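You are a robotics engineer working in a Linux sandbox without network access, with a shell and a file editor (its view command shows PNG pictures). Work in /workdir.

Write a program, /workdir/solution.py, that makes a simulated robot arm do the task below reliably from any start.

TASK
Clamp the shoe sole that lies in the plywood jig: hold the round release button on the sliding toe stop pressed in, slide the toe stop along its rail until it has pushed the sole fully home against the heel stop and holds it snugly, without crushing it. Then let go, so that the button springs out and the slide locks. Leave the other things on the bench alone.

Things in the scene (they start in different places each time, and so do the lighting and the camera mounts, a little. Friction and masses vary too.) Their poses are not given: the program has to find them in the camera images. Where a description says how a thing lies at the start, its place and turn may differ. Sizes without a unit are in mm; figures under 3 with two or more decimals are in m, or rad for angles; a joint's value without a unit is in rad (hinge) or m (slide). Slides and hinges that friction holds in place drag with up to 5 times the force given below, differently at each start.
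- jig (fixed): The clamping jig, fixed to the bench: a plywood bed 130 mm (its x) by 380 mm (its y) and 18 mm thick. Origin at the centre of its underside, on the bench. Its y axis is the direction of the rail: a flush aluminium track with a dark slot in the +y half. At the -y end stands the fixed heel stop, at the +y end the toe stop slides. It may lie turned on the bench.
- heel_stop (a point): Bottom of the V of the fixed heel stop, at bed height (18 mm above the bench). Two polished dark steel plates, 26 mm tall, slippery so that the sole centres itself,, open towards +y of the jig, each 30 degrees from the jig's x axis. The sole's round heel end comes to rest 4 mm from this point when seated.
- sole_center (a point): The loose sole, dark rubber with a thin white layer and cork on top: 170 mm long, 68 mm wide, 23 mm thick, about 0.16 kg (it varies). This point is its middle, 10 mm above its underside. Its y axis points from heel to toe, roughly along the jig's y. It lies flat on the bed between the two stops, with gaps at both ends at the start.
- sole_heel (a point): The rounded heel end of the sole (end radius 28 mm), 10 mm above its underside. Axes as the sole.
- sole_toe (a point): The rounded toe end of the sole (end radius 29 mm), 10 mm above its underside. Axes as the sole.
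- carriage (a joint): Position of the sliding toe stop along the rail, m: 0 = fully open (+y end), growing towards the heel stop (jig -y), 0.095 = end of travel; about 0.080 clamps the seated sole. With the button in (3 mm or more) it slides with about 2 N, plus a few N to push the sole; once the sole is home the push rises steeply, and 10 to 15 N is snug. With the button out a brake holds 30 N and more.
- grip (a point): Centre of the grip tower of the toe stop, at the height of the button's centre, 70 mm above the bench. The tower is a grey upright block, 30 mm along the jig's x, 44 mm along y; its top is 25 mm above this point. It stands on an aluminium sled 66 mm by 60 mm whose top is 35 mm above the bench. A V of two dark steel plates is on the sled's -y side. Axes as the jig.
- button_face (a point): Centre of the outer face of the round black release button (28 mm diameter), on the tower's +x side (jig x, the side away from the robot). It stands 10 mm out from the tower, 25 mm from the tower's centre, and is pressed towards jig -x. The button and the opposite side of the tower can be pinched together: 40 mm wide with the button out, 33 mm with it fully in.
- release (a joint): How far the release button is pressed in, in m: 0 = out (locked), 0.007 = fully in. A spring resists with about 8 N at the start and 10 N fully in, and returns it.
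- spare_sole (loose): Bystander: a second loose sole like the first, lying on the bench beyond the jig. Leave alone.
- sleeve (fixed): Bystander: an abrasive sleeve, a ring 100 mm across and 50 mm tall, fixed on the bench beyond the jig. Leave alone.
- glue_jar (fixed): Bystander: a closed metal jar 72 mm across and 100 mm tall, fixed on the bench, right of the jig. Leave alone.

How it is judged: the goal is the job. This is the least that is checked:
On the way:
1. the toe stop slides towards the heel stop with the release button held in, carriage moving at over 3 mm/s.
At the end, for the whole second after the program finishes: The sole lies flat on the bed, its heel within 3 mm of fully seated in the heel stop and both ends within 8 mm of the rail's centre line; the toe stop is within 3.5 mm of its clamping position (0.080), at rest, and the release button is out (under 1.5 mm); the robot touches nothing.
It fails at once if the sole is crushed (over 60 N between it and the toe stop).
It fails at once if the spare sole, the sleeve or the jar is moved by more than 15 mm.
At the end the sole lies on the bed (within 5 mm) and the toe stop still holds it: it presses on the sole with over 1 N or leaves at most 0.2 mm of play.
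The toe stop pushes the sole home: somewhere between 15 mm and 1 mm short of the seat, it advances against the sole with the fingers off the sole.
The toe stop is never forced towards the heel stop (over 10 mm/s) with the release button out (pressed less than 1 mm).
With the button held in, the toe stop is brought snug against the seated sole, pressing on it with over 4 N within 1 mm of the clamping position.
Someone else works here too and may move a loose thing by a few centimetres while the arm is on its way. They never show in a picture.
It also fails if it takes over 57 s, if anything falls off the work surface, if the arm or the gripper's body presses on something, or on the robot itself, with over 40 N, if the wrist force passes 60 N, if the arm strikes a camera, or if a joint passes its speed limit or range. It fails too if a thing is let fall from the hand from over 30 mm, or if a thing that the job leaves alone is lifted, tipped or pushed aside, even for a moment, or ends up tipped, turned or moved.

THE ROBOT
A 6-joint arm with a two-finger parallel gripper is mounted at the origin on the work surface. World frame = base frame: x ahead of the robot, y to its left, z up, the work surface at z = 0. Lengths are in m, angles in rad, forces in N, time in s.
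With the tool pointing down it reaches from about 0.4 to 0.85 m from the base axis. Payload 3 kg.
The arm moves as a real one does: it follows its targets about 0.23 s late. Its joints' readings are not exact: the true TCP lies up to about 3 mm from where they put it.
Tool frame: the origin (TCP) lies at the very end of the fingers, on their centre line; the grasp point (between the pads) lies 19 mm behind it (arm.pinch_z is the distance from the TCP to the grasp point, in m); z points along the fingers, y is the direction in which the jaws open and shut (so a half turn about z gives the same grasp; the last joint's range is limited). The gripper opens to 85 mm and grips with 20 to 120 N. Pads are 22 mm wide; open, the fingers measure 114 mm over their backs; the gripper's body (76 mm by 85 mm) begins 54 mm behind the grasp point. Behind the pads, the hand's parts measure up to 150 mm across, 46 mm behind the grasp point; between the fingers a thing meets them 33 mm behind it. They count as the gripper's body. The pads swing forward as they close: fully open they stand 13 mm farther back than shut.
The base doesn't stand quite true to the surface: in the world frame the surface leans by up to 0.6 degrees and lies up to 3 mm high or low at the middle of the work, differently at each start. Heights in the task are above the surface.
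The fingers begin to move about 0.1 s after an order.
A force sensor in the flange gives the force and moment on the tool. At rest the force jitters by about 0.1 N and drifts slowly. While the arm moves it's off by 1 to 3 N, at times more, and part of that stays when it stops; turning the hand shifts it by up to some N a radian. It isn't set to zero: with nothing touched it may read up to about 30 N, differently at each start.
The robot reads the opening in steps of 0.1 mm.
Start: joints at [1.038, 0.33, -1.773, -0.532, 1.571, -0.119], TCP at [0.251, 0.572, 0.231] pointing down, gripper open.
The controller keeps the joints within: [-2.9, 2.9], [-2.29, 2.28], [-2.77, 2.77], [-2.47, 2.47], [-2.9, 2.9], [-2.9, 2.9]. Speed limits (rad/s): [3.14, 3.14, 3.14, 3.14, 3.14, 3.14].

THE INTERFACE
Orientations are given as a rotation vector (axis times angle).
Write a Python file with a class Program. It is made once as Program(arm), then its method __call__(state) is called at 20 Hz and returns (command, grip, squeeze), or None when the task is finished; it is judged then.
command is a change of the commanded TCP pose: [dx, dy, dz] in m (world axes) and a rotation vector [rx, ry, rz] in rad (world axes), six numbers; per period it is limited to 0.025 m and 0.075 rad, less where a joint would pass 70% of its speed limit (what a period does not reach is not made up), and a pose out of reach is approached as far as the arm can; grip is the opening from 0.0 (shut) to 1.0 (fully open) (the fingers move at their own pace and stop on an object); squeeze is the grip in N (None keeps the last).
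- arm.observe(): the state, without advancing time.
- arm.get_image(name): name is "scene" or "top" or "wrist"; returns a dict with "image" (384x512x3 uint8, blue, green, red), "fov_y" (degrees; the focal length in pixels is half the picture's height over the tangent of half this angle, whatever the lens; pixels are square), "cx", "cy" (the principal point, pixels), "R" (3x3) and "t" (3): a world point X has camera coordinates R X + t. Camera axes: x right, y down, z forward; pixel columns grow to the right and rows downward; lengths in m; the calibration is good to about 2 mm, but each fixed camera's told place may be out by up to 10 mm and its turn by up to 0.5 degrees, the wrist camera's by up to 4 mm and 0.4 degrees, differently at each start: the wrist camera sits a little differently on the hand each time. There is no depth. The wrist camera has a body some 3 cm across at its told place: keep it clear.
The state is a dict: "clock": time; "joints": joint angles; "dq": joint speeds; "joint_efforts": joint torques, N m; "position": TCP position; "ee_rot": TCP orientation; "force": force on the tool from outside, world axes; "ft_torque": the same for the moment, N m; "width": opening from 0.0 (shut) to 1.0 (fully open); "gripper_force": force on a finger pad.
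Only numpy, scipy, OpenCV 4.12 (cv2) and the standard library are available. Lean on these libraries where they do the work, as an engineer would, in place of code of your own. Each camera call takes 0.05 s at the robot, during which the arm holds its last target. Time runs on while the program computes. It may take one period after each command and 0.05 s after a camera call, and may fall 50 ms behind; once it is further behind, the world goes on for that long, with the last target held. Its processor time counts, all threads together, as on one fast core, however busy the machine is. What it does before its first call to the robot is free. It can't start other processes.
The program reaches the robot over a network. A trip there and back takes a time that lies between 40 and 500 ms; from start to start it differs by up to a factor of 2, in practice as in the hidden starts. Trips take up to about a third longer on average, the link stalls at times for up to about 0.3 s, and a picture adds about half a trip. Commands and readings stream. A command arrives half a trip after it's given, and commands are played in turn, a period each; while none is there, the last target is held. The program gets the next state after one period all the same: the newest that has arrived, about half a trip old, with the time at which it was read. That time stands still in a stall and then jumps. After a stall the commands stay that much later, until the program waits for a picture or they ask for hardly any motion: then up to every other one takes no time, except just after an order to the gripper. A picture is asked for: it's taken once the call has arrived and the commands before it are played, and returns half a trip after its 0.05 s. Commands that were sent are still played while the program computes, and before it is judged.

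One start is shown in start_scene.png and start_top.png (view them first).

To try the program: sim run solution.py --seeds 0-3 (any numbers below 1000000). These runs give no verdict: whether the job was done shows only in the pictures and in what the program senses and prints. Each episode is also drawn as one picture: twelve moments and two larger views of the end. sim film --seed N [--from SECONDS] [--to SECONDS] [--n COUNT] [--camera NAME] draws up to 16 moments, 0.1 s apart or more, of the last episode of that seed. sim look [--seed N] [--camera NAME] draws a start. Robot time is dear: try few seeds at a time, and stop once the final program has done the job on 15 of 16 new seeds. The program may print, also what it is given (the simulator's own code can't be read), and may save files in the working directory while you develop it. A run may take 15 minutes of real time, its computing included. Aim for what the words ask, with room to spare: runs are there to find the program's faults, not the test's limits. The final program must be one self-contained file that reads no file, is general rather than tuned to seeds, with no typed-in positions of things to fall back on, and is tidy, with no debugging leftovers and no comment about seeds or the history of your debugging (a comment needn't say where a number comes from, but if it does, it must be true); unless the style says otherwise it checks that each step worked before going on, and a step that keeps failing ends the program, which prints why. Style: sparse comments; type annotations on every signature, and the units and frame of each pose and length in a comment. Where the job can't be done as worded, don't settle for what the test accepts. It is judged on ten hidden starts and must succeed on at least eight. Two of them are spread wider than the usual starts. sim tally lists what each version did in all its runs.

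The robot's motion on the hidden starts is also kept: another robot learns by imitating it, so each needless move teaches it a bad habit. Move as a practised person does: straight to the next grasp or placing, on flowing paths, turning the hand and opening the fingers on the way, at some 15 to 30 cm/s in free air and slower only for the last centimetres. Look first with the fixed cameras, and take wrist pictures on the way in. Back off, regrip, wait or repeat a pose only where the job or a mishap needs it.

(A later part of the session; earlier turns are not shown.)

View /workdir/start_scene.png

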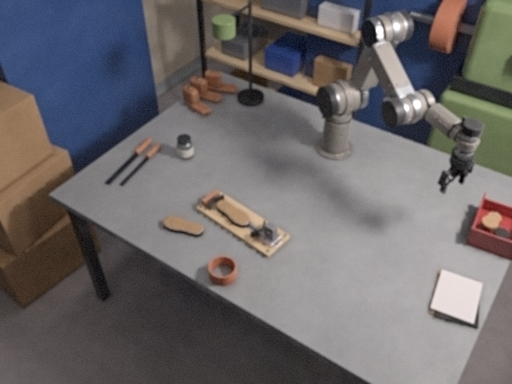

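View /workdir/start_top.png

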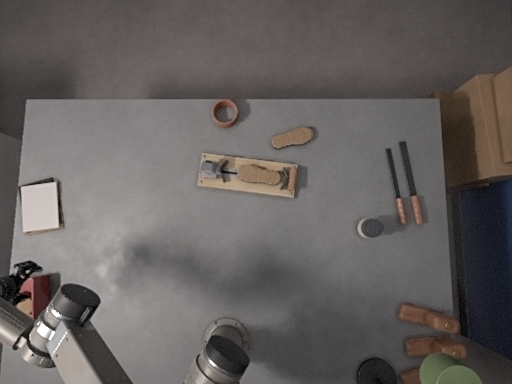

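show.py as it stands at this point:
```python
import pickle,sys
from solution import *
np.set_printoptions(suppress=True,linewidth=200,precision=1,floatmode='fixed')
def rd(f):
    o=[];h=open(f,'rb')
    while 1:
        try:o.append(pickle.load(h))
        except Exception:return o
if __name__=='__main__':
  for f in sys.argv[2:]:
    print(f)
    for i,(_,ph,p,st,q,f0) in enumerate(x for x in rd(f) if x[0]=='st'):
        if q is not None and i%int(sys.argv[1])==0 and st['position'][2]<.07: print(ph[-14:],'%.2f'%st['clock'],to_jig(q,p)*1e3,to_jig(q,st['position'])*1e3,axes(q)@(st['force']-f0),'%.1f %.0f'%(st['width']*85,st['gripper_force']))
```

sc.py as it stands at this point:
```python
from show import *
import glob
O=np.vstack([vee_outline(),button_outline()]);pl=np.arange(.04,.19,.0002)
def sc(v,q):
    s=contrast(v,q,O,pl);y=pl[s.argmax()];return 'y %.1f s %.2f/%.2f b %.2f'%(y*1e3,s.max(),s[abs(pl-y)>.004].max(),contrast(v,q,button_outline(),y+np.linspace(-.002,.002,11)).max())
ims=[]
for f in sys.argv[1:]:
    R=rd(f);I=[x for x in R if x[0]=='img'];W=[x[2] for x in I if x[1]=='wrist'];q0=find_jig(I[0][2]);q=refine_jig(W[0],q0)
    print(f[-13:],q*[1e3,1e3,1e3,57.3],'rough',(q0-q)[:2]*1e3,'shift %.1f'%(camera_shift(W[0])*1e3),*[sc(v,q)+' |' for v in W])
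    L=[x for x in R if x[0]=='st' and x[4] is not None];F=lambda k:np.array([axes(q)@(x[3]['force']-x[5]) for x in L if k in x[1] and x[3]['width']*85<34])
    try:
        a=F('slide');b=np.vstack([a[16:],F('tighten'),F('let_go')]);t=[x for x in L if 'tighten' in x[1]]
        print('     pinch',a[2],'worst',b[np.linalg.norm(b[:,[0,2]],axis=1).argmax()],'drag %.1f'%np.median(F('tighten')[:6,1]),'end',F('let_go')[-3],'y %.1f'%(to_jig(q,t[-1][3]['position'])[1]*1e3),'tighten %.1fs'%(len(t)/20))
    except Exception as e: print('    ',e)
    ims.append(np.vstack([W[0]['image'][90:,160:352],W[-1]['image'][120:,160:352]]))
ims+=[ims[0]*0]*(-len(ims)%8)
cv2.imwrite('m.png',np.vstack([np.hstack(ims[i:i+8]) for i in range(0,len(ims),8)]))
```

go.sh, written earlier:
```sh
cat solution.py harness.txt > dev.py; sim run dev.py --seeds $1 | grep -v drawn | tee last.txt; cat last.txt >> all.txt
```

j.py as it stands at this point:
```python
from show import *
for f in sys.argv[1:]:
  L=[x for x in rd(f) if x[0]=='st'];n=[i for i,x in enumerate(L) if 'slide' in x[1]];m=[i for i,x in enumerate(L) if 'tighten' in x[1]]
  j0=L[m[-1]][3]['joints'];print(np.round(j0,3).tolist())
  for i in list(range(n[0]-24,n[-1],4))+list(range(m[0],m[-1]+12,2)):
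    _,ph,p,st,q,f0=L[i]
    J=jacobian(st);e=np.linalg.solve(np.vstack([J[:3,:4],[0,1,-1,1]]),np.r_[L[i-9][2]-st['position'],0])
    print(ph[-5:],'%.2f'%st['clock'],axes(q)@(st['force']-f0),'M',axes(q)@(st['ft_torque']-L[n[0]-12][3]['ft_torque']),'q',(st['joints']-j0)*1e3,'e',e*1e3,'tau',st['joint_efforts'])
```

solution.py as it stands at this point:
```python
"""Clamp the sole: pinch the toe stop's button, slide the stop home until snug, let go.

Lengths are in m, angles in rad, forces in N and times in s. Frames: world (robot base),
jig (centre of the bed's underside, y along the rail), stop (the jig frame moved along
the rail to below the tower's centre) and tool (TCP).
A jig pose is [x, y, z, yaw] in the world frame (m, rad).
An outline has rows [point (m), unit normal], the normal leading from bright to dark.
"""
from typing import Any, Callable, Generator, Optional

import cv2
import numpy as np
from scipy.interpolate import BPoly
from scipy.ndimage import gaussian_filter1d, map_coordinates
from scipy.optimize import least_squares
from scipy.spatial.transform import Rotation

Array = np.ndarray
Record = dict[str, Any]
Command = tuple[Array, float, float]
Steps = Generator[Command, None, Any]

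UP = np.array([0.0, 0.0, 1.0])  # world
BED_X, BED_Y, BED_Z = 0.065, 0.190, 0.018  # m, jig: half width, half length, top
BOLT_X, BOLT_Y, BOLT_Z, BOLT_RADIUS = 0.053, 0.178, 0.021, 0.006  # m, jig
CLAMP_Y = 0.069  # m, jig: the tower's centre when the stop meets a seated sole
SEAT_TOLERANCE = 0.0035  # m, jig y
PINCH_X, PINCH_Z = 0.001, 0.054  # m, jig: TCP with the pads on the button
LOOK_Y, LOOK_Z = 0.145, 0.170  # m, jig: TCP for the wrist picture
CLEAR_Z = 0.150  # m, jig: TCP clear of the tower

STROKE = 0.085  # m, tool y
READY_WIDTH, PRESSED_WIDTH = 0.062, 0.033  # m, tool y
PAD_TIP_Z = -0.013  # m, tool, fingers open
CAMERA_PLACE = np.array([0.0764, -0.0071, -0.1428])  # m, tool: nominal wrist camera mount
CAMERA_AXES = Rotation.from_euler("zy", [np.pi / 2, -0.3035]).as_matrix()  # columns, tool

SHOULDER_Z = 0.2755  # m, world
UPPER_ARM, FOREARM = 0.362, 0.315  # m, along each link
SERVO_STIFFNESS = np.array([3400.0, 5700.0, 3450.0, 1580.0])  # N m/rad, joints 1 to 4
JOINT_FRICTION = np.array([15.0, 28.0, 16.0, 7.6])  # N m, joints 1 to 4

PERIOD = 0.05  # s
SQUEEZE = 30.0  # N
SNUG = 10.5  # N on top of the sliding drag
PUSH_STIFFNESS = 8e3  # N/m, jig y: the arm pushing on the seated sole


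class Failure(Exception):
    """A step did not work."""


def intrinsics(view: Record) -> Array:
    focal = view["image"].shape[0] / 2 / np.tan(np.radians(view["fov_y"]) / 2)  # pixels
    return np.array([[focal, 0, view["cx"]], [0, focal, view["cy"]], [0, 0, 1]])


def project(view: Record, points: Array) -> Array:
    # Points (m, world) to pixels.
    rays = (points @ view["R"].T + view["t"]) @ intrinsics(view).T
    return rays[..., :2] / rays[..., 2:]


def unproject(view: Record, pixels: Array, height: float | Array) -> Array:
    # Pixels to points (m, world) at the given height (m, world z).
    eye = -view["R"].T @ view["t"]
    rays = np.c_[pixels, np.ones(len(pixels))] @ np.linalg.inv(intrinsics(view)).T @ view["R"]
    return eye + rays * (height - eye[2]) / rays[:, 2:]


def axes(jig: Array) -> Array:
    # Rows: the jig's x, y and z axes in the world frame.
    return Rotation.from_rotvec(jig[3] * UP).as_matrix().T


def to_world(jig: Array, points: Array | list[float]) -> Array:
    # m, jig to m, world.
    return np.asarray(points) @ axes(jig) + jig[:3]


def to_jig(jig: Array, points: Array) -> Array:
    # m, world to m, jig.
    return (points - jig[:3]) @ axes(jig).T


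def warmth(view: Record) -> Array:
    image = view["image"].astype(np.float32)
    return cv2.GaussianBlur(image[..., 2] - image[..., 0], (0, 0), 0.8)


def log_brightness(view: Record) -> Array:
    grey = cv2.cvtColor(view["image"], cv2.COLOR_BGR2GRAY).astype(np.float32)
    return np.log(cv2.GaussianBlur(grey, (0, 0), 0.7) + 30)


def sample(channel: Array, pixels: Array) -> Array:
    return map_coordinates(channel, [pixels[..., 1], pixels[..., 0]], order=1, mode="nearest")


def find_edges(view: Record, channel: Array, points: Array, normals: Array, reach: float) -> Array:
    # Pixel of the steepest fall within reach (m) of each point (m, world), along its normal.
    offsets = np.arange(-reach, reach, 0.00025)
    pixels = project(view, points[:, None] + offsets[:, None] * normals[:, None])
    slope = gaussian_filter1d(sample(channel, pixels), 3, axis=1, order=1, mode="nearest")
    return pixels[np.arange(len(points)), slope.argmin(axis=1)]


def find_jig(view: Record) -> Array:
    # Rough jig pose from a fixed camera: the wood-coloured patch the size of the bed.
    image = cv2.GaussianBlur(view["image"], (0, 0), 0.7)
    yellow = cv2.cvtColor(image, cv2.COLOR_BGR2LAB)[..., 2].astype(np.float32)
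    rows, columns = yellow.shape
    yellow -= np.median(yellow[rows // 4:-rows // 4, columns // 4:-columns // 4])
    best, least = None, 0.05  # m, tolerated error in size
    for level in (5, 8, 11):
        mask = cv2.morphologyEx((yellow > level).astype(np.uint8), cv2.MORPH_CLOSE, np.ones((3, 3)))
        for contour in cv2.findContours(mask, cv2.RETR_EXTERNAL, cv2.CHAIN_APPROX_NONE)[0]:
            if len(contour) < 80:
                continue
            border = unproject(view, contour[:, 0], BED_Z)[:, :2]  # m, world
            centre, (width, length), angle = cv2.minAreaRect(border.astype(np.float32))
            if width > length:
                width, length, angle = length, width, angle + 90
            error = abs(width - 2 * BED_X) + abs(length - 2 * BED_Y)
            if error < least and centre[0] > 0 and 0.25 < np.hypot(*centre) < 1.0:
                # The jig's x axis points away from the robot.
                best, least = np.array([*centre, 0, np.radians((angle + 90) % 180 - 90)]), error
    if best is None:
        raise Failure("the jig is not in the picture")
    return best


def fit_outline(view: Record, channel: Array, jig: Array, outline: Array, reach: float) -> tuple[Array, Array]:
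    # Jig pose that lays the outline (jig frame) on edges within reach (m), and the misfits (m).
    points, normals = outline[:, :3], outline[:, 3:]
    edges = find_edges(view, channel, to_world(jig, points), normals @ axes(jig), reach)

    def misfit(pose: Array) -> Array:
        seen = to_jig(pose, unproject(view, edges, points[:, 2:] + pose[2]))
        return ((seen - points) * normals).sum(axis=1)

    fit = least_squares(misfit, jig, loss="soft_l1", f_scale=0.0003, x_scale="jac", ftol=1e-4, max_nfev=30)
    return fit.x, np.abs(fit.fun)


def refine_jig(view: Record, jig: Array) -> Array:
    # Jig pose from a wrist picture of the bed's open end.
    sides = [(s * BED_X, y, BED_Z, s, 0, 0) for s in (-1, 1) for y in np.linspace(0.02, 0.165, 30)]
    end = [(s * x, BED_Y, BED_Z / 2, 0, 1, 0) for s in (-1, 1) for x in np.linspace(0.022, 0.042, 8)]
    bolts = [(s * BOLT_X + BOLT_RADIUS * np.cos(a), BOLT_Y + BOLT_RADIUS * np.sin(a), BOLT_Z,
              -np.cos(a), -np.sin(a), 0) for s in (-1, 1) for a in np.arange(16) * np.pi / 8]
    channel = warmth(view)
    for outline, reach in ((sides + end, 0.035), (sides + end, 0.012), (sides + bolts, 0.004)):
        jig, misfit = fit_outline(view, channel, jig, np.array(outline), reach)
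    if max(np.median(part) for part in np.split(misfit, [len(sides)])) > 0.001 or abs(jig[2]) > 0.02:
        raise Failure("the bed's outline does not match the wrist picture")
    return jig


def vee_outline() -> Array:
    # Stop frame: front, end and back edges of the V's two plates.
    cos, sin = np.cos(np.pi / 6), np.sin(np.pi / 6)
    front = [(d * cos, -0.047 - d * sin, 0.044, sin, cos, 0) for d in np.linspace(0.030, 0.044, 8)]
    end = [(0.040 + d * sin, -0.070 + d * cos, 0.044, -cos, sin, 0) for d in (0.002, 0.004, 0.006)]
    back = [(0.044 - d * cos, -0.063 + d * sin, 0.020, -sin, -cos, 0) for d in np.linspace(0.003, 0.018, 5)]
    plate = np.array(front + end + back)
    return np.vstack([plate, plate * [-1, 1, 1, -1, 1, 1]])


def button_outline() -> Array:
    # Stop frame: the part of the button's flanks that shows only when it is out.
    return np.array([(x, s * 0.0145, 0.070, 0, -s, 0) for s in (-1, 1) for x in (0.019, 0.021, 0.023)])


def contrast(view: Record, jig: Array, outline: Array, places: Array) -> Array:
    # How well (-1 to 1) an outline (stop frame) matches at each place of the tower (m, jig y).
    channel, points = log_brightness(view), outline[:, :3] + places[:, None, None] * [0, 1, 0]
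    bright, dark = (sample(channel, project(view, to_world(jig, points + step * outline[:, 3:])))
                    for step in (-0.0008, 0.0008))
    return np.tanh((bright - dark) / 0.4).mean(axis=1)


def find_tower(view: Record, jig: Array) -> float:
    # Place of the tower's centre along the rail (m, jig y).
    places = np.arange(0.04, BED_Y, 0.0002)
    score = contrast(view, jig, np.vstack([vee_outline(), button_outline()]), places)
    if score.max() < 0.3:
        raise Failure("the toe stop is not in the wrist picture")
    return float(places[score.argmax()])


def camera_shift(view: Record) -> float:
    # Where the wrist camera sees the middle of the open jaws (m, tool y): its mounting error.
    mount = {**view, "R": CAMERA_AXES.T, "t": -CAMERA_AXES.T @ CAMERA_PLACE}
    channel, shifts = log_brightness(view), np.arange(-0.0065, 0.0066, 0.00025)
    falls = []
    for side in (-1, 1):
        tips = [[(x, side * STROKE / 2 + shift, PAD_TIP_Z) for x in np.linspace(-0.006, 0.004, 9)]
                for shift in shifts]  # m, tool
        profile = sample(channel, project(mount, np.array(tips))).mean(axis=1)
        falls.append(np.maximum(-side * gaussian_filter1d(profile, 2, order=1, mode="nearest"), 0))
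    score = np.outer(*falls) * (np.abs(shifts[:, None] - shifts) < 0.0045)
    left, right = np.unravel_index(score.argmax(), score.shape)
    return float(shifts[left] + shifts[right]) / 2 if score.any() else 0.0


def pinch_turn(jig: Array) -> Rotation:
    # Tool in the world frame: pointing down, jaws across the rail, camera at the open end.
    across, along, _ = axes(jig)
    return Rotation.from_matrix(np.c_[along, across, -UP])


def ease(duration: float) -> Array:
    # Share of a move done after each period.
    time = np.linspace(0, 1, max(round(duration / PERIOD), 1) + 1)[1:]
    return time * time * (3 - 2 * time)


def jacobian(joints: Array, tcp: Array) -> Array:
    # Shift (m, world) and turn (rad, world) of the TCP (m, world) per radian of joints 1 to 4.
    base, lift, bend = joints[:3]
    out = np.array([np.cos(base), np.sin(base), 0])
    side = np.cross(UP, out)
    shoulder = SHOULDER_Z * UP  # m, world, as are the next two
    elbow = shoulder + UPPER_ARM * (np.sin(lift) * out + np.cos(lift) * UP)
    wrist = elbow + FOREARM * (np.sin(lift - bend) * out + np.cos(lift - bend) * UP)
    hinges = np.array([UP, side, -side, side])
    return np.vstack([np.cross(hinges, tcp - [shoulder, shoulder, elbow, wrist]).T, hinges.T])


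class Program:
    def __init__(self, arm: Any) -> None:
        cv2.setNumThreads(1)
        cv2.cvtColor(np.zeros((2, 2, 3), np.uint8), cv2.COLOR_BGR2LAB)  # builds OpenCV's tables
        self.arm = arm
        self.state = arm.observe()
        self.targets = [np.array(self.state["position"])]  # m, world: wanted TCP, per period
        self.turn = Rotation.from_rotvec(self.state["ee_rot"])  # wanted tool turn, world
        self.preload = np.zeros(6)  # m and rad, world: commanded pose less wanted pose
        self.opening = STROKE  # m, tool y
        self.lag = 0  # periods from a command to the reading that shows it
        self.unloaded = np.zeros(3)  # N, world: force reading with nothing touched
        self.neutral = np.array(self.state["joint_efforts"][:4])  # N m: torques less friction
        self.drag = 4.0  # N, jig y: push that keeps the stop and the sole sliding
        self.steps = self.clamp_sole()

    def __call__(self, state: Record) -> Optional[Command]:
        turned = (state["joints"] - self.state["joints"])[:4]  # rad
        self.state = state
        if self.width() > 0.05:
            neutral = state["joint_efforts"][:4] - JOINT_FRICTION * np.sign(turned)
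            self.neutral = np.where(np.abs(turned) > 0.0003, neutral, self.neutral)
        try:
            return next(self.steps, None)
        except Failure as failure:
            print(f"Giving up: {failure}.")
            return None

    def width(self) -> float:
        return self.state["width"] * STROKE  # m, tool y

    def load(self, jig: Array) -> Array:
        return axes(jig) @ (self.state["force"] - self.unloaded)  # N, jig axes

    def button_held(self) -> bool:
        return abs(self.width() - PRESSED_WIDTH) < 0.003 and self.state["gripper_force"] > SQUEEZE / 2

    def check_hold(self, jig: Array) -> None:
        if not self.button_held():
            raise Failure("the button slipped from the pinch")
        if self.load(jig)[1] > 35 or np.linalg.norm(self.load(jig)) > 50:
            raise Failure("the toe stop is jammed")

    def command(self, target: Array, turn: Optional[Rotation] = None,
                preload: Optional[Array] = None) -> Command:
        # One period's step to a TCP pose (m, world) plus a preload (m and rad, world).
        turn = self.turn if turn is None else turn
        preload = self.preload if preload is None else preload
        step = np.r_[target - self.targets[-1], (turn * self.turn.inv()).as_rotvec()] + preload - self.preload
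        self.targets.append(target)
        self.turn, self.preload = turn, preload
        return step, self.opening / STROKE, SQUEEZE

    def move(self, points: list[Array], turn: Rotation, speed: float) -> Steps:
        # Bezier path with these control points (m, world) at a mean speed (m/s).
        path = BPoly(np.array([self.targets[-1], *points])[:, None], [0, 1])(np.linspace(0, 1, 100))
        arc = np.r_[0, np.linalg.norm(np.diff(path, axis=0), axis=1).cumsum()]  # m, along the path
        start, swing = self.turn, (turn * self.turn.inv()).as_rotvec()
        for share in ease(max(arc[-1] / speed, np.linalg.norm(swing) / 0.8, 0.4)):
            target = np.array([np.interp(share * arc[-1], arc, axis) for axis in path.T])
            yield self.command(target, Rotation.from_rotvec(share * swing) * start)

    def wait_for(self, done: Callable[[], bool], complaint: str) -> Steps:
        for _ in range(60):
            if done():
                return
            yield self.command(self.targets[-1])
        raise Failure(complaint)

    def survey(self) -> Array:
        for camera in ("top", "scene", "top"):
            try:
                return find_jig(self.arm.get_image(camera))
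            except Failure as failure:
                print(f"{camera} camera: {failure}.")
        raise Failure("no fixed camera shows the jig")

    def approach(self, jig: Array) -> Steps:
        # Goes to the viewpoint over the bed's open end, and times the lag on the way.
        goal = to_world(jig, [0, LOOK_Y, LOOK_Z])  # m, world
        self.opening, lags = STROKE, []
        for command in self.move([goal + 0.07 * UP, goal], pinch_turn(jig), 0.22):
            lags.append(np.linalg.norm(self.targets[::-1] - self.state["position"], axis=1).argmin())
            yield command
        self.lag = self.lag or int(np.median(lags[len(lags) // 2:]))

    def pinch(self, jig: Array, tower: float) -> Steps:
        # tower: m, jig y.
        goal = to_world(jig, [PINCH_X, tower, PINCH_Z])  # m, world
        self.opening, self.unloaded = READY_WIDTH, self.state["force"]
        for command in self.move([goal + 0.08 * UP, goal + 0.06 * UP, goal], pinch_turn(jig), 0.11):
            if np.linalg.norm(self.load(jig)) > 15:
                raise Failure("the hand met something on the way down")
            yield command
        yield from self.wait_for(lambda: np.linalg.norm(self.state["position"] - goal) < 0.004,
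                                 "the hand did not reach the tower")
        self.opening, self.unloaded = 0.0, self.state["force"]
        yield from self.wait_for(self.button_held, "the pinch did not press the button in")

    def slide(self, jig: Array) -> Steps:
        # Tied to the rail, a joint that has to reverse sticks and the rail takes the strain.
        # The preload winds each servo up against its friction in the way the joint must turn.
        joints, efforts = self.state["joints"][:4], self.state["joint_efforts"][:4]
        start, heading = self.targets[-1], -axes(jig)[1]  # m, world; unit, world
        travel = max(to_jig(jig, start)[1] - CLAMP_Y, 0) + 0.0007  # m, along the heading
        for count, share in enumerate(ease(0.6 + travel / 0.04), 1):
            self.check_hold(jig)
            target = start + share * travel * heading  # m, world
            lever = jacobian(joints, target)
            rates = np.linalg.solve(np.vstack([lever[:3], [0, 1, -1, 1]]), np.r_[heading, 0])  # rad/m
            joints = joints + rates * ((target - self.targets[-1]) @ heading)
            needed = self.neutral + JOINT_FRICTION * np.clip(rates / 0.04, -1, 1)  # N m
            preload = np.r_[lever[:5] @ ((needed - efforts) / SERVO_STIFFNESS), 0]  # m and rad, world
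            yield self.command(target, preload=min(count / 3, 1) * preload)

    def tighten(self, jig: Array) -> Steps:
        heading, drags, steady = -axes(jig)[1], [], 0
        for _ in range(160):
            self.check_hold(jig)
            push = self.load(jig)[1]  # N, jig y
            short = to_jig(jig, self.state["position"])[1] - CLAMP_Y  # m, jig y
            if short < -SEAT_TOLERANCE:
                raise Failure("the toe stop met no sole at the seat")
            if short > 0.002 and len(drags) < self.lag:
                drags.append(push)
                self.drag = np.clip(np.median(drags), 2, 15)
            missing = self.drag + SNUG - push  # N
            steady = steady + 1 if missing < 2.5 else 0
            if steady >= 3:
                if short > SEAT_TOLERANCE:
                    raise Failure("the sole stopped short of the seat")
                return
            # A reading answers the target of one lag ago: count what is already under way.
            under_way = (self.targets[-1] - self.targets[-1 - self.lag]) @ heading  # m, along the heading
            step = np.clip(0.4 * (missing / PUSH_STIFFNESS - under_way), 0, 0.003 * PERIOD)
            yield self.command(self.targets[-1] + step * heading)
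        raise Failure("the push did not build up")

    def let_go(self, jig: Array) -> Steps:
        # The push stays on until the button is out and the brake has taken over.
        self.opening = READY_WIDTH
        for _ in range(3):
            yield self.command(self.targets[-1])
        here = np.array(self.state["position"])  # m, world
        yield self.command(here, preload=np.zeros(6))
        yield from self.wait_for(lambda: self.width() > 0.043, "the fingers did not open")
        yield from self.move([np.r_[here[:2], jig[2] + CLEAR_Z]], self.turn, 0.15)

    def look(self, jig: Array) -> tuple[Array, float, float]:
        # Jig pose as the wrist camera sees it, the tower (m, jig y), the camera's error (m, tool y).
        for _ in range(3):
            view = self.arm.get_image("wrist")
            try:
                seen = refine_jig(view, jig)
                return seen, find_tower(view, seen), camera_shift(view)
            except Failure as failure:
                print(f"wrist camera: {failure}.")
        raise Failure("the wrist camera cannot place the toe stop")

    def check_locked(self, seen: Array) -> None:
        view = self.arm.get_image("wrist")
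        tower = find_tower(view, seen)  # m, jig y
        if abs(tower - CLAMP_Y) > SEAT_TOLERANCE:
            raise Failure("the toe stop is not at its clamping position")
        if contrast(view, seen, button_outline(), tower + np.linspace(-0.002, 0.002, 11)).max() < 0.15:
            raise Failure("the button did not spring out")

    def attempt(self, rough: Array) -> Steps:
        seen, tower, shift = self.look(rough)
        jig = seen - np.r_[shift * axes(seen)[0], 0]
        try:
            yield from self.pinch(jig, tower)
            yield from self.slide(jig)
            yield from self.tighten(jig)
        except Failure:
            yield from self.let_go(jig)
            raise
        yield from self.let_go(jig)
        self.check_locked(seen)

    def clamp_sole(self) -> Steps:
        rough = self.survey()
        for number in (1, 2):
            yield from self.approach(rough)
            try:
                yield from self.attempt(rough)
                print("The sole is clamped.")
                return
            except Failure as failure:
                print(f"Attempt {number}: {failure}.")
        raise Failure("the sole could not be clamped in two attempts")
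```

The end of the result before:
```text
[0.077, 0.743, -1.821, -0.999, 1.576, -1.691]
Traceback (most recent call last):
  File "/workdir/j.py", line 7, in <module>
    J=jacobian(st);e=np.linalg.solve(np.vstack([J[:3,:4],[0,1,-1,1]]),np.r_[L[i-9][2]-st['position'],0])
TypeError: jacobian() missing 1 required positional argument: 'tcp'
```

```bash
cd /workdir; sed -i "s/J=jacobian(st);/J=jacobian(st['joints'],st['position']);/" j.py; python3 j.py data/*071477673.pkl data/*800795826.pkl
```

```text
[0.077, 0.743, -1.821, -0.999, 1.576, -1.691]
pinch 3.84 [-0.1 -0.3  0.4] M [-0.0  0.0 -0.0] q [ 123.3 -162.3   67.1  231.5   -4.0  129.1] e [ 1.1 -5.5 -9.2 -3.7] tau [ -9.5 -10.3   3.5 -14.7   1.5  -1.2]
pinch 4.05 [ 0.1 -0.1 -0.2] M [0.0 0.0 0.0] q [ 123.3 -102.1   38.7  143.2   -4.0  129.1] e [  1.7  -5.0 -10.5  -5.6] tau [ -8.2 -12.2   3.2 -14.5   1.5  -1.3]
t_for 4.23 [ 0.5 -0.7 -0.3] M [-0.0  0.0  0.0] q [123.3 -46.6  26.5  75.8  -4.0 129.1] e [  1.8   5.3 -10.2 -15.6] tau [ -8.0 -15.7   2.7 -14.0   1.5  -1.5]
t_for 4.44 [ 0.5 -0.5 -1.2] M [0.0 0.0 0.0] q [123.3  -5.1  20.3  30.0  -4.0 127.8] e [  1.8   8.1  -4.7 -12.8] tau [ -2.7 -19.4   2.2 -13.4   1.5  -1.2]
t_for 4.64 [-0.1 -0.1 -0.0] M [ 0.0  0.0 -0.0] q [123.3   6.0  18.6  17.8  -4.0 127.8] e [ 1.8  3.6 -2.5 -6.0] tau [  2.8 -18.2   1.4 -13.3   1.4  -1.1]
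t_for 4.84 [-0.0  0.2 -0.3] M [-0.0  0.0  0.0] q [123.3   8.0  18.0  15.6  -4.0 127.8] e [ 1.8  1.5 -1.6 -3.1] tau [  8.3 -17.8   1.3 -13.3   1.4  -1.1]
slide 5.04 [25.8  0.7  8.1] M [ 0.2 -4.8 -0.1] q [123.3   8.1  18.2  10.5  -4.0 127.8] e [ 1.8  2.4 -6.3 -8.7] tau [ 11.1 -16.5   1.0  -4.4   1.4  -1.0]
slide 5.24 [22.6  0.7  6.2] M [ 0.1 -3.8 -0.0] q [123.3   8.1  18.2  10.1  -4.0 127.8] e [ 1.8  2.5 -6.6 -9.0] tau [ 11.1 -16.3   1.0  -5.7   1.4  -1.0]
slide 5.44 [20.2  0.9  3.1] M [ 0.2 -3.3 -0.2] q [123.3   8.2  18.1   9.8  -4.0 125.9] e [ 1.8  2.5 -6.7 -9.1] tau [ -7.5 -50.7   1.1  -8.1   1.4  -1.4]
slide 5.64 [ 7.4  3.6 -1.0] M [ 0.6 -0.8 -0.5] q [122.1   8.2  18.0   9.1  -2.3 120.5] e [ 0.4  2.2 -7.7 -9.9] tau [-16.7 -75.1  -1.3 -12.3   0.8  -1.8]
slide 5.85 [ 12.8   4.5 -11.9] M [ 0.7 -2.1 -0.5] q [114.6   6.9  16.1   9.2  -2.3 113.1] e [ 2.1  2.7 -7.0 -9.7] tau [-16.3 -82.9  -0.5 -14.9   0.7  -1.9]
slide 6.05 [ 12.0   4.5 -12.1] M [ 0.7 -1.7 -0.5] q [105.4   5.9  13.4   7.3  -2.3 104.0] e [ 2.5  2.8 -6.9 -9.7] tau [-16.9 -83.8   0.6 -14.0   0.7  -1.9]
slide 6.24 [ 11.1   3.4 -12.0] M [ 0.7 -1.6 -0.5] q [94.7  4.8 10.8  5.8 -2.3 93.3] e [ 1.9  2.8 -7.0 -9.8] tau [-17.0 -83.6   0.7 -14.0   0.7  -1.9]
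slide 6.44 [ 10.2   3.8 -11.3] M [ 0.7 -1.4 -0.5] q [82.2  3.6  8.1  4.3 -2.3 80.8] e [ 1.5  2.8 -7.1 -9.9] tau [-17.2 -83.2   0.8 -14.0   0.7  -1.9]
slide 6.64 [ 9.8  4.4 -9.7] M [ 0.7 -1.2 -0.5] q [68.8  2.5  5.6  2.9 -2.3 67.3] e [ 1.0  2.9 -7.1 -9.9] tau [-17.3 -82.8   0.9 -14.1   0.7  -1.9]
slide 6.84 [ 8.3  4.2 -9.2] M [ 0.7 -1.0 -0.5] q [54.7  1.6  3.5  1.7 -2.3 53.2] e [  0.8   2.9  -7.0 -10.0] tau [-17.4 -82.4   1.1 -14.1   0.7  -1.9]
slide 7.04 [ 7.1  4.0 -8.7] M [ 0.7 -0.8 -0.5] q [40.9  0.9  1.8  0.9 -2.3 39.4] e [ 0.6  3.0 -7.0 -9.9] tau [-17.4 -82.0   1.2 -14.2   0.7  -1.9]
slide 7.24 [ 3.3  5.4 -3.3] M [ 0.8  0.0 -0.5] q [28.2  0.6  0.8  0.1 -2.3 26.7] e [ 0.4  2.9 -7.0 -9.9] tau [-17.9 -78.5   1.0 -13.7   0.7  -1.9]
slide 7.45 [ 6.7  4.8 -9.5] M [ 0.8 -0.7 -0.4] q [15.2  0.0  0.1 -0.1 -2.3 14.4] e [  2.2   3.2  -6.8 -10.0] tau [-17.4 -81.6   2.6 -11.8   0.4  -1.8]
ghten 7.65 [ 1.3  4.3 -6.7] M [ 0.8  0.3 -0.4] q [ 6.0 -0.0  0.0 -0.0 -2.3  5.6] e [  2.5   3.1  -6.9 -10.1] tau [-18.2 -78.7  10.7  -8.3   0.3  -1.8]
ghten 7.73 [ 1.0  5.3 -5.2] M [ 1.0  0.5 -0.4] q [ 2.7 -0.0  0.0 -0.0 -2.3  2.6] e [  2.5   3.1  -6.9 -10.0] tau [-18.6 -84.2  16.1  -6.1   0.1  -1.8]
ghten 7.83 [-3.9 14.3 -3.4] M [ 2.5  1.4 -0.4] q [0.0 0.0 0.0 0.0 0.0 0.0] e [  1.9   3.0  -7.1 -10.1] tau [-24.3 -87.5  21.2  -4.1  -1.0  -1.8]
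et_go 7.93 [-7.0 17.4 -1.3] M [ 3.1  2.1 -0.4] q [-0.6 -0.0 -0.0  0.0  1.7 -1.5] e [  0.4   2.9  -7.2 -10.2] tau [-27.1 -86.3  22.9  -3.6  -1.5  -1.8]
et_go 8.04 [-8.5 18.7 -0.5] M [ 3.3  2.3 -0.5] q [-0.9 -0.0 -0.0  0.0  2.4 -2.2] e [ -0.1   2.9  -7.3 -10.2] tau [-28.1 -85.7  23.7  -3.3  -1.7  -1.9]
t_for 8.14 [-9.3 19.4 -0.3] M [ 3.4  2.4 -0.5] q [-1.0 -0.0 -0.0  0.0  2.6 -2.5] e [ -0.1   2.9  -7.3 -10.2] tau [-28.4 -85.5  24.1  -3.1  -1.8  -1.9]
t_for 8.24 [ 7.7  4.0 -7.3] M [ 0.6 -1.2  0.0] q [-2.6 -0.4  0.1 -0.1  2.1 -4.8] e [  1.7   3.5  -8.0 -11.5] tau [-17.8 -80.0  24.2  -3.1  -1.8  -1.1]
/move 8.34 [-0.8  0.2 -0.7] M [ 0.0 -0.0 -0.0] q [-4.1 -1.0  0.1 -0.2  0.7 -4.8] e [  3.6   4.2  -8.3 -12.6] tau [-11.1 -77.1  28.5   1.7  -1.5  -0.5]
[0.218, 0.73, -1.845, -1.01, 1.574, -1.203]
pinch 3.62 [-0.2  0.8  0.4] M [-0.0  0.0 -0.0] q [103.6 -82.0 186.0 268.7  -3.2 109.4] e [  5.1   1.1 -11.2 -12.3] tau [  6.0 -13.3   4.1 -14.5   1.9   0.6]
t_for 3.82 [ 0.6  0.9 -0.1] M [ 0.0  0.0 -0.0] q [103.6 -19.8 172.0 192.7  -3.2 109.4] e [  6.0   5.1 -11.6 -16.7] tau [  8.1 -16.2   3.7 -14.3   1.9   0.7]
t_for 4.02 [1.3 1.7 0.7] M [ 0.0  0.0 -0.0] q [103.6  29.5 163.6 136.5  -1.9 109.4] e [  5.7  12.8  -8.5 -21.3] tau [ 18.0 -18.7   3.1 -13.8   1.5   1.5]
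t_for 4.22 [1.1 0.8 0.5] M [0.0 0.0 0.0] q [106.9  56.8 159.5 106.9  -1.9 111.6] e [  2.4   9.9  -3.4 -13.3] tau [ 15.1 -21.6   2.9 -13.4   1.4   1.3]
t_for 4.42 [ 1.2 -0.1  1.1] M [ 0.0  0.0 -0.0] q [109.0  64.1 158.4  98.7  -1.9 112.4] e [ 0.4  2.6 -2.0 -4.6] tau [ 15.1 -20.5   2.4 -13.3   1.3   1.3]
t_for 4.61 [ 1.1 -0.4  0.6] M [-0.0  0.0 -0.0] q [109.5  65.4 158.1  97.3  -1.9 112.8] e [-0.2  1.2 -1.5 -2.7] tau [ 15.1 -20.3   2.2 -13.3   1.2   1.3]
slide 4.82 [17.6 -4.3  8.4] M [-0.8 -2.8  0.2] q [109.4  65.5 158.3  93.0  -2.4 112.8] e [ 0.1  1.8 -5.7 -7.5] tau [ 15.3 -19.2   2.0  -7.1   1.2   1.3]
slide 5.02 [17.7 -4.0 10.7] M [-0.7 -2.7  0.2] q [109.4  65.5 158.3  92.9  -2.4 112.8] e [ 0.1  1.8 -5.7 -7.4] tau [ 15.3 -19.1   2.0  -7.2   1.2   1.3]
slide 5.21 [17.4 -4.1 11.0] M [-0.7 -2.7  0.2] q [109.4  65.5 158.2  92.9  -2.4 112.8] e [ 0.1  1.8 -5.7 -7.4] tau [ -0.1 -46.0   1.0  -9.3   1.2   0.3]
slide 5.42 [12.4  6.5 -1.8] M [ 1.1 -1.7 -0.1] q [108.8  65.2 156.6  90.3  -1.9 110.3] e [-1.2  0.9 -8.3 -9.2] tau [-16.7 -79.4  -2.6 -11.0   1.2  -1.4]
slide 5.62 [10.9  5.4 -5.3] M [ 1.0 -1.5 -0.1] q [103.7  61.5 148.4  86.2  -1.9 104.7] e [-1.0  1.0 -7.9 -8.9] tau [-15.7 -82.2  -1.2 -12.2   1.2  -1.5]
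slide 5.81 [10.4  5.3 -5.3] M [ 1.0 -1.5 -0.2] q [ 96.7  56.6 137.0  79.8  -1.9  97.6] e [-1.5  0.6 -8.8 -9.4] tau [-15.8 -82.8  -1.0 -12.5   1.2  -1.5]
slide 6.02 [10.7  7.2 -7.0] M [ 1.1 -1.6 -0.2] q [ 87.0  50.0 121.4  71.0  -1.9  87.9] e [-1.5  0.7 -8.5 -9.2] tau [-15.8 -82.9  -1.1 -12.6   1.2  -1.5]
slide 6.21 [11.4  6.4 -7.8] M [ 1.1 -1.7 -0.2] q [ 76.5  43.2 105.0  61.6  -1.9  77.5] e [-2.2  0.1 -9.4 -9.6] tau [-15.7 -83.1  -1.1 -12.7   1.2  -1.5]
slide 6.42 [12.2  7.4 -8.7] M [ 1.2 -1.9 -0.2] q [64.0 35.3 86.1 50.8 -1.9 65.0] e [-1.9  0.3 -8.8 -9.1] tau [-15.6 -83.2  -1.3 -12.8   1.2  -1.5]
slide 6.62 [ 13.5   6.4 -10.9] M [ 1.2 -2.2 -0.2] q [51.4 27.8 67.9 40.3 -1.9 52.4] e [-1.9  0.2 -8.7 -8.9] tau [-15.3 -83.3  -1.4 -12.9   1.2  -1.5]
slide 6.82 [ 14.2   6.3 -11.0] M [ 1.1 -2.3 -0.2] q [38.9 20.6 50.5 30.3 -1.9 39.9] e [-2.0  0.1 -8.5 -8.6] tau [-15.1 -83.4  -1.4 -12.9   1.2  -1.5]
slide 7.03 [ 15.1   6.1 -12.9] M [ 1.2 -2.5 -0.2] q [26.5 13.8 34.1 20.8 -1.9 27.7] e [-1.4  0.4 -7.6 -8.0] tau [-15.0 -83.4  -1.4 -13.0   1.3  -1.5]
slide 7.22 [ 16.3   6.7 -13.7] M [ 1.3 -2.7 -0.2] q [16.2  8.3 20.7 13.0 -1.9 17.4] e [-1.4  0.3 -7.5 -7.8] tau [-14.8 -83.7  -1.5 -13.1   1.3  -1.4]
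ghten 7.41 [ 16.9   6.3 -14.7] M [ 1.2 -2.9 -0.1] q [ 8.5  4.4 11.0  7.4 -1.9  9.7] e [-1.9  0.0 -8.0 -8.0] tau [-14.5 -83.6  -1.6 -13.1   1.2  -1.4]
ghten 7.52 [ 17.6   8.1 -15.6] M [ 1.4 -3.0 -0.2] q [ 5.0  2.7  6.7  4.8 -1.9  6.2] e [-1.6  0.2 -7.5 -7.7] tau [-14.7 -83.9  -1.7 -13.0   1.2  -1.4]
ghten 7.62 [ 17.5   6.5 -16.0] M [ 1.3 -3.0 -0.1] q [ 2.6  1.4  3.7  3.1 -1.9  3.8] e [-1.4  0.2 -7.3 -7.5] tau [-14.5 -83.8  -1.6 -13.0   1.2  -1.4]
ghten 7.72 [ 17.4   6.9 -16.1] M [ 1.3 -3.0 -0.1] q [ 0.9  0.6  1.8  1.9 -1.9  2.2] e [-1.3  0.3 -7.1 -7.4] tau [-14.4 -83.8  -1.6 -13.0   1.2  -1.4]
ghten 7.82 [ 21.2  12.2 -19.4] M [ 2.1 -3.7 -0.2] q [ 0.5  0.4  1.0  1.1 -1.0  1.4] e [-1.6  0.4 -7.3 -7.7] tau [-16.2 -85.0  -2.8 -12.7   0.9  -1.4]
ghten 7.92 [ 22.9  13.2 -20.2] M [ 2.3 -3.9 -0.1] q [ 0.3  0.3  0.7  0.8 -0.7  1.0] e [-1.6  0.5 -7.2 -7.7] tau [-16.4 -85.4  -3.1 -12.6   0.8  -1.4]
ghten 8.03 [ 24.1  14.0 -20.5] M [ 2.4 -4.0 -0.1] q [ 0.3  0.2  0.6  0.6 -0.6  0.8] e [-1.6  0.6 -7.1 -7.7] tau [-16.5 -85.6  -3.4 -12.6   0.8  -1.5]
ghten 8.12 [ 25.0  14.2 -21.9] M [ 2.6 -4.3 -0.2] q [ 0.2  0.1  0.4  0.4 -0.5  0.5] e [-1.6  0.6 -7.0 -7.7] tau [-16.5 -85.8  -3.6 -12.5   0.7  -1.4]
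ghten 8.22 [ 25.9  15.2 -22.5] M [ 2.7 -4.4 -0.2] q [ 0.1  0.1  0.2  0.2 -0.3  0.2] e [-2.0  0.5 -7.4 -7.9] tau [-16.7 -86.1  -3.9 -12.4   0.6  -1.4]
ghten 8.32 [ 26.8  16.1 -22.4] M [ 2.8 -4.4 -0.1] q [0.0 0.0 0.0 0.0 0.0 0.0] e [-2.2  0.5 -7.7 -8.2] tau [-16.9 -86.2  -4.1 -12.4   0.5  -1.4]
et_go 8.42 [ 27.1  16.7 -23.0] M [ 2.9 -4.5 -0.1] q [-0.0 -0.0 -0.1 -0.1  0.1 -0.1] e [-2.3  0.5 -7.7 -8.2] tau [-17.0 -86.3  -4.2 -12.3   0.5  -1.4]
et_go 8.52 [ 27.4  16.8 -23.2] M [ 2.9 -4.6 -0.1] q [-0.1 -0.0 -0.1 -0.1  0.2 -0.2] e [-2.3  0.5 -7.7 -8.2] tau [-17.0 -86.3  -4.3 -12.3   0.5  -1.4]
t_for 8.62 [ 27.6  17.0 -23.5] M [ 2.9 -4.6 -0.1] q [-0.1 -0.0 -0.1 -0.2  0.2 -0.2] e [-2.3  0.5 -7.7 -8.2] tau [-17.1 -86.4  -4.3 -12.3   0.4  -1.4]
t_for 8.70 [10.3  4.1 -8.8] M [ 0.7 -1.4  0.0] q [-0.2 -0.4 -0.7 -0.1  0.0 -0.6] e [-2.1  0.7 -6.8 -7.5] tau [-15.4 -80.2  -0.2 -12.3   0.4  -1.2]
/move 8.82 [-0.2  0.1 -0.3] M [ 0.1  0.1 -0.0] q [-0.7 -0.9 -1.6 -0.1 -0.0 -0.6] e [-1.6  1.1 -5.6 -6.7] tau [ -5.2 -70.0   5.5  -9.0   0.4  -0.8]
```

```bash
cd /workdir; cat > parts.py <<'E'
from show import *
import glob
V=vee_outline();B=button_outline();ix=lambda a,b:np.r_[a:b,16+a:16+b]
parts={'front':V[ix(0,8)],'end':V[ix(8,11)],'back':V[ix(11,16)],'b-':B[:3],'b+':B[3:],'slot':np.array([(x,-.022,.095,0,-1,0) for x in(-.002,0,.002)]),'sledslot':np.array([(x,.030,.018,0,1,0) for x in(-.002,0,.002)])}
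o=np.linspace(-.004,.004,41)
for k in (0,-1):
  print()
  for f in sorted(glob.glob('data/r_*'))[2:10]:
    I=[x for x in rd(f) if x[0]=='img'];W=[x[2] for x in I if x[1]=='wrist'];q=refine_jig(W[0],find_jig(I[0][2]));y=find_tower(W[k],q)
    print(*['%s %+.1f %.2f |'%(n,o[c.argmax()]*1e3,c.max()) for n,p in parts.items() for c in [contrast(W[k],q,p,y+o)]])
E
python3 parts.py
```

```text

front +0.2 0.46 | end -0.4 0.65 | back +0.2 0.42 | b- -0.2 0.48 | b+ -0.6 0.66 | slot +0.8 0.81 | sledslot -0.6 0.71 |
front +0.2 0.72 | end +0.0 0.79 | back +0.4 0.55 | b- -1.0 0.75 | b+ -1.4 0.70 | slot +0.0 0.79 | sledslot -1.4 0.33 |
front +0.2 0.73 | end -0.4 0.77 | back +0.4 0.51 | b- -1.0 0.84 | b+ -2.6 0.71 | slot -0.2 0.83 | sledslot -1.2 0.73 |
front +0.4 0.66 | end -0.4 0.77 | back +0.4 0.42 | b- -0.2 0.56 | b+ -2.0 0.52 | slot +0.8 0.85 | sledslot -0.4 0.75 |
front -0.2 0.43 | end -0.2 0.87 | back +0.4 0.69 | b- +0.2 0.65 | b+ -1.8 0.70 | slot +0.0 0.94 | sledslot -0.6 0.86 |
front +0.2 0.60 | end -0.2 0.78 | back +0.4 0.55 | b- -0.8 0.66 | b+ -1.4 0.71 | slot +0.6 0.82 | sledslot -4.0 0.81 |
front +0.2 0.69 | end -0.8 0.64 | back +0.6 0.41 | b- -0.8 0.59 | b+ -2.2 0.60 | slot +0.4 0.75 | sledslot -3.0 0.47 |
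front +0.2 0.44 | end -0.6 0.62 | back +0.4 0.46 | b- +0.0 0.61 | b+ -1.6 0.65 | slot +0.2 0.89 | sledslot -0.6 0.78 |

front +0.0 0.13 | end -1.0 0.70 | back +0.8 0.48 | b- +0.2 0.64 | b+ -0.6 0.69 | slot +2.0 0.77 | sledslot -3.4 0.89 |
front +0.4 0.31 | end -0.6 0.70 | back +0.6 0.56 | b- -1.0 0.81 | b+ -1.4 0.64 | slot +1.2 0.06 | sledslot -4.0 0.53 |
front +0.6 0.34 | end -0.4 0.81 | back +0.6 0.36 | b- -1.4 0.93 | b+ -1.8 0.75 | slot +1.8 0.31 | sledslot -4.0 0.76 |
front +0.0 0.64 | end -0.8 0.79 | back +0.2 0.45 | b- +0.0 0.61 | b+ -2.4 0.63 | slot +0.6 0.74 | sledslot -0.8 0.80 |
front -4.0 0.13 | end -0.8 0.90 | back +1.0 0.81 | b- +0.0 0.76 | b+ -1.0 0.71 | slot +1.4 0.79 | sledslot -2.2 0.93 |
front +0.0 0.23 | end -0.6 0.83 | back +0.6 0.69 | b- -0.8 0.76 | b+ -2.0 0.73 | slot +1.2 0.56 | sledslot -1.0 0.84 |
front +0.2 0.36 | end -1.0 0.65 | back +1.0 0.45 | b- -1.0 0.77 | b+ -1.2 0.55 | slot +1.8 0.30 | sledslot -2.6 0.64 |
front +0.2 0.10 | end -0.6 0.62 | back +1.0 0.52 | b- -0.4 0.64 | b+ -1.0 0.67 | slot +1.8 0.50 | sledslot -3.2 0.87 |
```

```bash
cd /workdir; python3 - <<'E'
s=open('solution.py').read()
def rep(a,b):
    global s
    assert a in s,a;s=s.replace(a,b)
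rep("-0.070 + d * cos","-0.0705 + d * cos");rep("-0.063 + d * sin","-0.0626 + d * sin")
rep("(x, s * 0.0145, 0.070","(x, s * 0.014 - 0.001, 0.070")
rep("""    score = contrast(view, jig, np.vstack([vee_outline(), button_outline()]), places)
    if score.max() < 0.3:""","""    brow = [(x, -0.0214, TOWER_Z, 0, -1, 0) for x in (-0.002, 0, 0.002)]  # stop frame: above the slot
    score = contrast(view, jig, np.vstack([vee_outline(), button_outline(), brow]), places)
    if score.max() < 0.25:""")
rep("def camera_shift",'''def tower_shift(view: Record, jig: Array, tower: float) -> float:
    # Where the picture shows the middle (m, jig x) of the tower that stands at tower (m, jig y).
    x, y = np.meshgrid(np.arange(-0.004, 0.004, 0.0001), tower + np.linspace(-0.019, 0.019, 25))
    colours = cv2.split(np.log(cv2.GaussianBlur(view["image"].astype(np.float32), (0, 0), 0.7) + 30))
    score = 0
    for side in (-TOWER_X, TOWER_X):
        pixels = project(view, to_world(jig, np.dstack([x + side, y, np.full_like(x, TOWER_Z - 0.002)])))
        slopes = gaussian_filter1d([sample(colour, pixels) for colour in colours], 3, order=1, mode="nearest")
        score += np.sqrt(np.linalg.norm(slopes, axis=0)).mean(axis=0)
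    return float(x[0, score.argmax()])


def camera_shift''')
rep("CLAMP_Y = 0.069 ","TOWER_X, TOWER_Z = 0.015, 0.095  # m, stop: half width, top\nCLAMP_Y = 0.069 ")
rep("0.001, 0.054","0.0003, 0.054");rep("0.145, 0.170","0.158, 0.135")
rep("0.0066, 0.00025)","0.0066, 0.000125)");rep("gaussian_filter1d(profile, 2,","gaussian_filter1d(profile, 4,")
rep("SQUEEZE = 30.0  # N","LIGHT_SQUEEZE, FIRM_SQUEEZE = 20.0, 30.0  # N\nMEAN_PUSH = 10.0  # N along the rail that the preload allows for")
rep("        self.lag = 0 ","        self.squeeze = LIGHT_SQUEEZE  # N\n        self.lag = 0 ")
rep('> SQUEEZE / 2','> 0.6 * LIGHT_SQUEEZE');rep("STROKE, SQUEEZE","STROKE, self.squeeze")
rep('self.opening, self.unloaded = 0.0, self','self.opening, self.squeeze, self.unloaded = 0.0, LIGHT_SQUEEZE, self')
rep("def slide(self, jig: Array)","def slide(self, jig: Array, tower: float)")
rep("        # Tied to the rail,","        # Slides the stop from tower (m, jig y) to the seat.\n        # Tied to the rail,")
rep("max(to_jig(jig, start)[1] - CLAMP_Y, 0) + 0.0007  # m, along the heading\n","max(tower - CLAMP_Y, 0) + 0.0004  # m, along the heading\n        self.squeeze = FIRM_SQUEEZE\n")
rep("-1, 1)  # N m\n","-1, 1)  # N m\n            needed += MEAN_PUSH * heading @ lever[:3]\n")
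rep("def tighten(self, jig: Array) -> Steps:\n","def tighten(self, jig: Array, seat: float) -> Steps:\n        # seat: the TCP's reading (m, jig y) when the stop meets a seated sole.\n")
rep('self.state["position"])[1] - CLAMP_Y','self.state["position"])[1] - seat')
rep("""            yield from self.slide(jig)
            yield from self.tighten(jig)""","""            seat = to_jig(jig, self.state["position"])[1] - tower + CLAMP_Y  # m, jig y
            yield from self.slide(jig, tower)
            yield from self.tighten(jig, seat)""")
rep("                return seen, find_tower(view, seen), camera_shift(view)","                tower = find_tower(view, seen)\n                return seen, tower, tower_shift(view, seen, tower) - camera_shift(view)")
rep("the camera's error (m, tool y).","and the aim's correction (m, jig x).")
rep("jig = seen - np.r_","jig = seen + np.r_")
open('solution.py','w').write(s)
E
sh go.sh 5-6; cp last.txt l1; sh go.sh 10-13; python3 sc.py $(cat l1 last.txt| grep -o '/workdir/data/r_.*pkl')
```

View /workdir/m.png

```text
seed 5: ran (10.7 s)
  peaks (forces smoothed over 0.04 s; joint_speed as a share of its limit): {'wrist_N': 27.57, 'joint_speed': 0.22}
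  printed:
    /workdir/data/r_1799216895609481007.pkl
    The sole is clamped.
seed 6: ran (13.0 s)
  peaks (forces smoothed over 0.04 s; joint_speed as a share of its limit): {'wrist_N': 23.55, 'joint_speed': 0.24}
  printed:
    /workdir/data/r_1799216895606453727.pkl
    The sole is clamped.
2 run
seed 10: ran (12.87 s)
  peaks (forces smoothed over 0.04 s; joint_speed as a share of its limit): {'wrist_N': 19.14, 'joint_speed': 0.22}
  printed:
    /workdir/data/r_1799216904293981569.pkl
    The sole is clamped.
seed 11: ran (11.62 s)
  peaks (forces smoothed over 0.04 s; joint_speed as a share of its limit): {'wrist_N': 32.51, 'joint_speed': 0.24}
  printed:
    /workdir/data/r_1799216904442484620.pkl
    The sole is clamped.
seed 12: ran (10.72 s)
  peaks (forces smoothed over 0.04 s; joint_speed as a share of its limit): {'wrist_N': 27.14, 'joint_speed': 0.2}
  printed:
    /workdir/data/r_1799216904513306206.pkl
    The sole is clamped.
seed 13: ran (10.51 s)
  peaks (forces smoothed over 0.04 s; joint_speed as a share of its limit): {'wrist_N': 28.36, 'joint_speed': 0.21}
  printed:
    /workdir/data/r_1799216904581154922.pkl
    The sole is clamped.
4 run
609481007.pkl [600.2 143.5  -1.8  -8.7] rough [-1.4 -1.7] shift 0.6 y 148.0 s 0.73/0.13 b 0.74 | y 69.4 s 0.46/0.16 b 0.84 |
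     pinch [ 0.7 -3.5 23.1] worst [ 17.1  16.5 -15.9] drag 6.8 end [ 17.1  16.5 -15.9] y 69.2 tighten 0.8s
606453727.pkl [600.1 -21.9   3.2  -5.0] rough [-3.4  1.3] shift 0.9 y 132.0 s 0.64/0.29 b 0.41 | y 69.0 s 0.51/0.26 b 0.66 |
     pinch [ 2.8 -1.3 19.2] worst [ 8.3  4.1 -3.5] drag 6.9 end [-0.2 15.3  3.4] y 68.7 tighten 2.9s
293981569.pkl [566.8 -99.6  -2.3 -13.9] rough [3.9 5.3] shift -3.1 y 138.4 s 0.58/0.15 b 0.56 | y 69.0 s 0.40/0.12 b 0.77 |
     pinch [ 9.6 -0.4 12.7] worst [-3.5  7.7  4.1] drag 7.1 end [ 0.5 15.5 -1.0] y 68.8 tighten 2.5s
442484620.pkl [474.4  14.9  -7.8 -18.9] rough [-11.9   7.1] shift 0.8 y 124.8 s 0.50/0.13 b 0.59 | y 67.8 s 0.30/0.12 b 0.69 |
     pinch [-6.9 -2.8 26.5] worst [-9.6  4.4  9.6] drag 4.8 end [-1.2 14.4 -0.8] y 68.9 tighten 1.8s
513306206.pkl [605.6  56.9   1.5 -12.9] rough [2.1 8.4] shift -0.5 y 126.6 s 0.78/0.15 b 0.68 | y 69.2 s 0.57/0.14 b 0.86 |
     pinch [24.8  6.1  2.6] worst [ 9.8  6.6 -6.4] drag 8.3 end [ 8.3 17.5 -5.5] y 69.4 tighten 1.1s
581154922.pkl [586.7 173.2   0.6  -9.6] rough [ 6.9 11.1] shift 1.9 y 126.0 s 0.65/0.16 b 0.54 | y 69.0 s 0.48/0.13 b 0.76 |
     pinch [-2.1 -2.6 24.9] worst [ 15.2  17.4 -16.5] drag 5.2 end [ 14.9  16.9 -16.3] y 68.6 tighten 0.9s
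```

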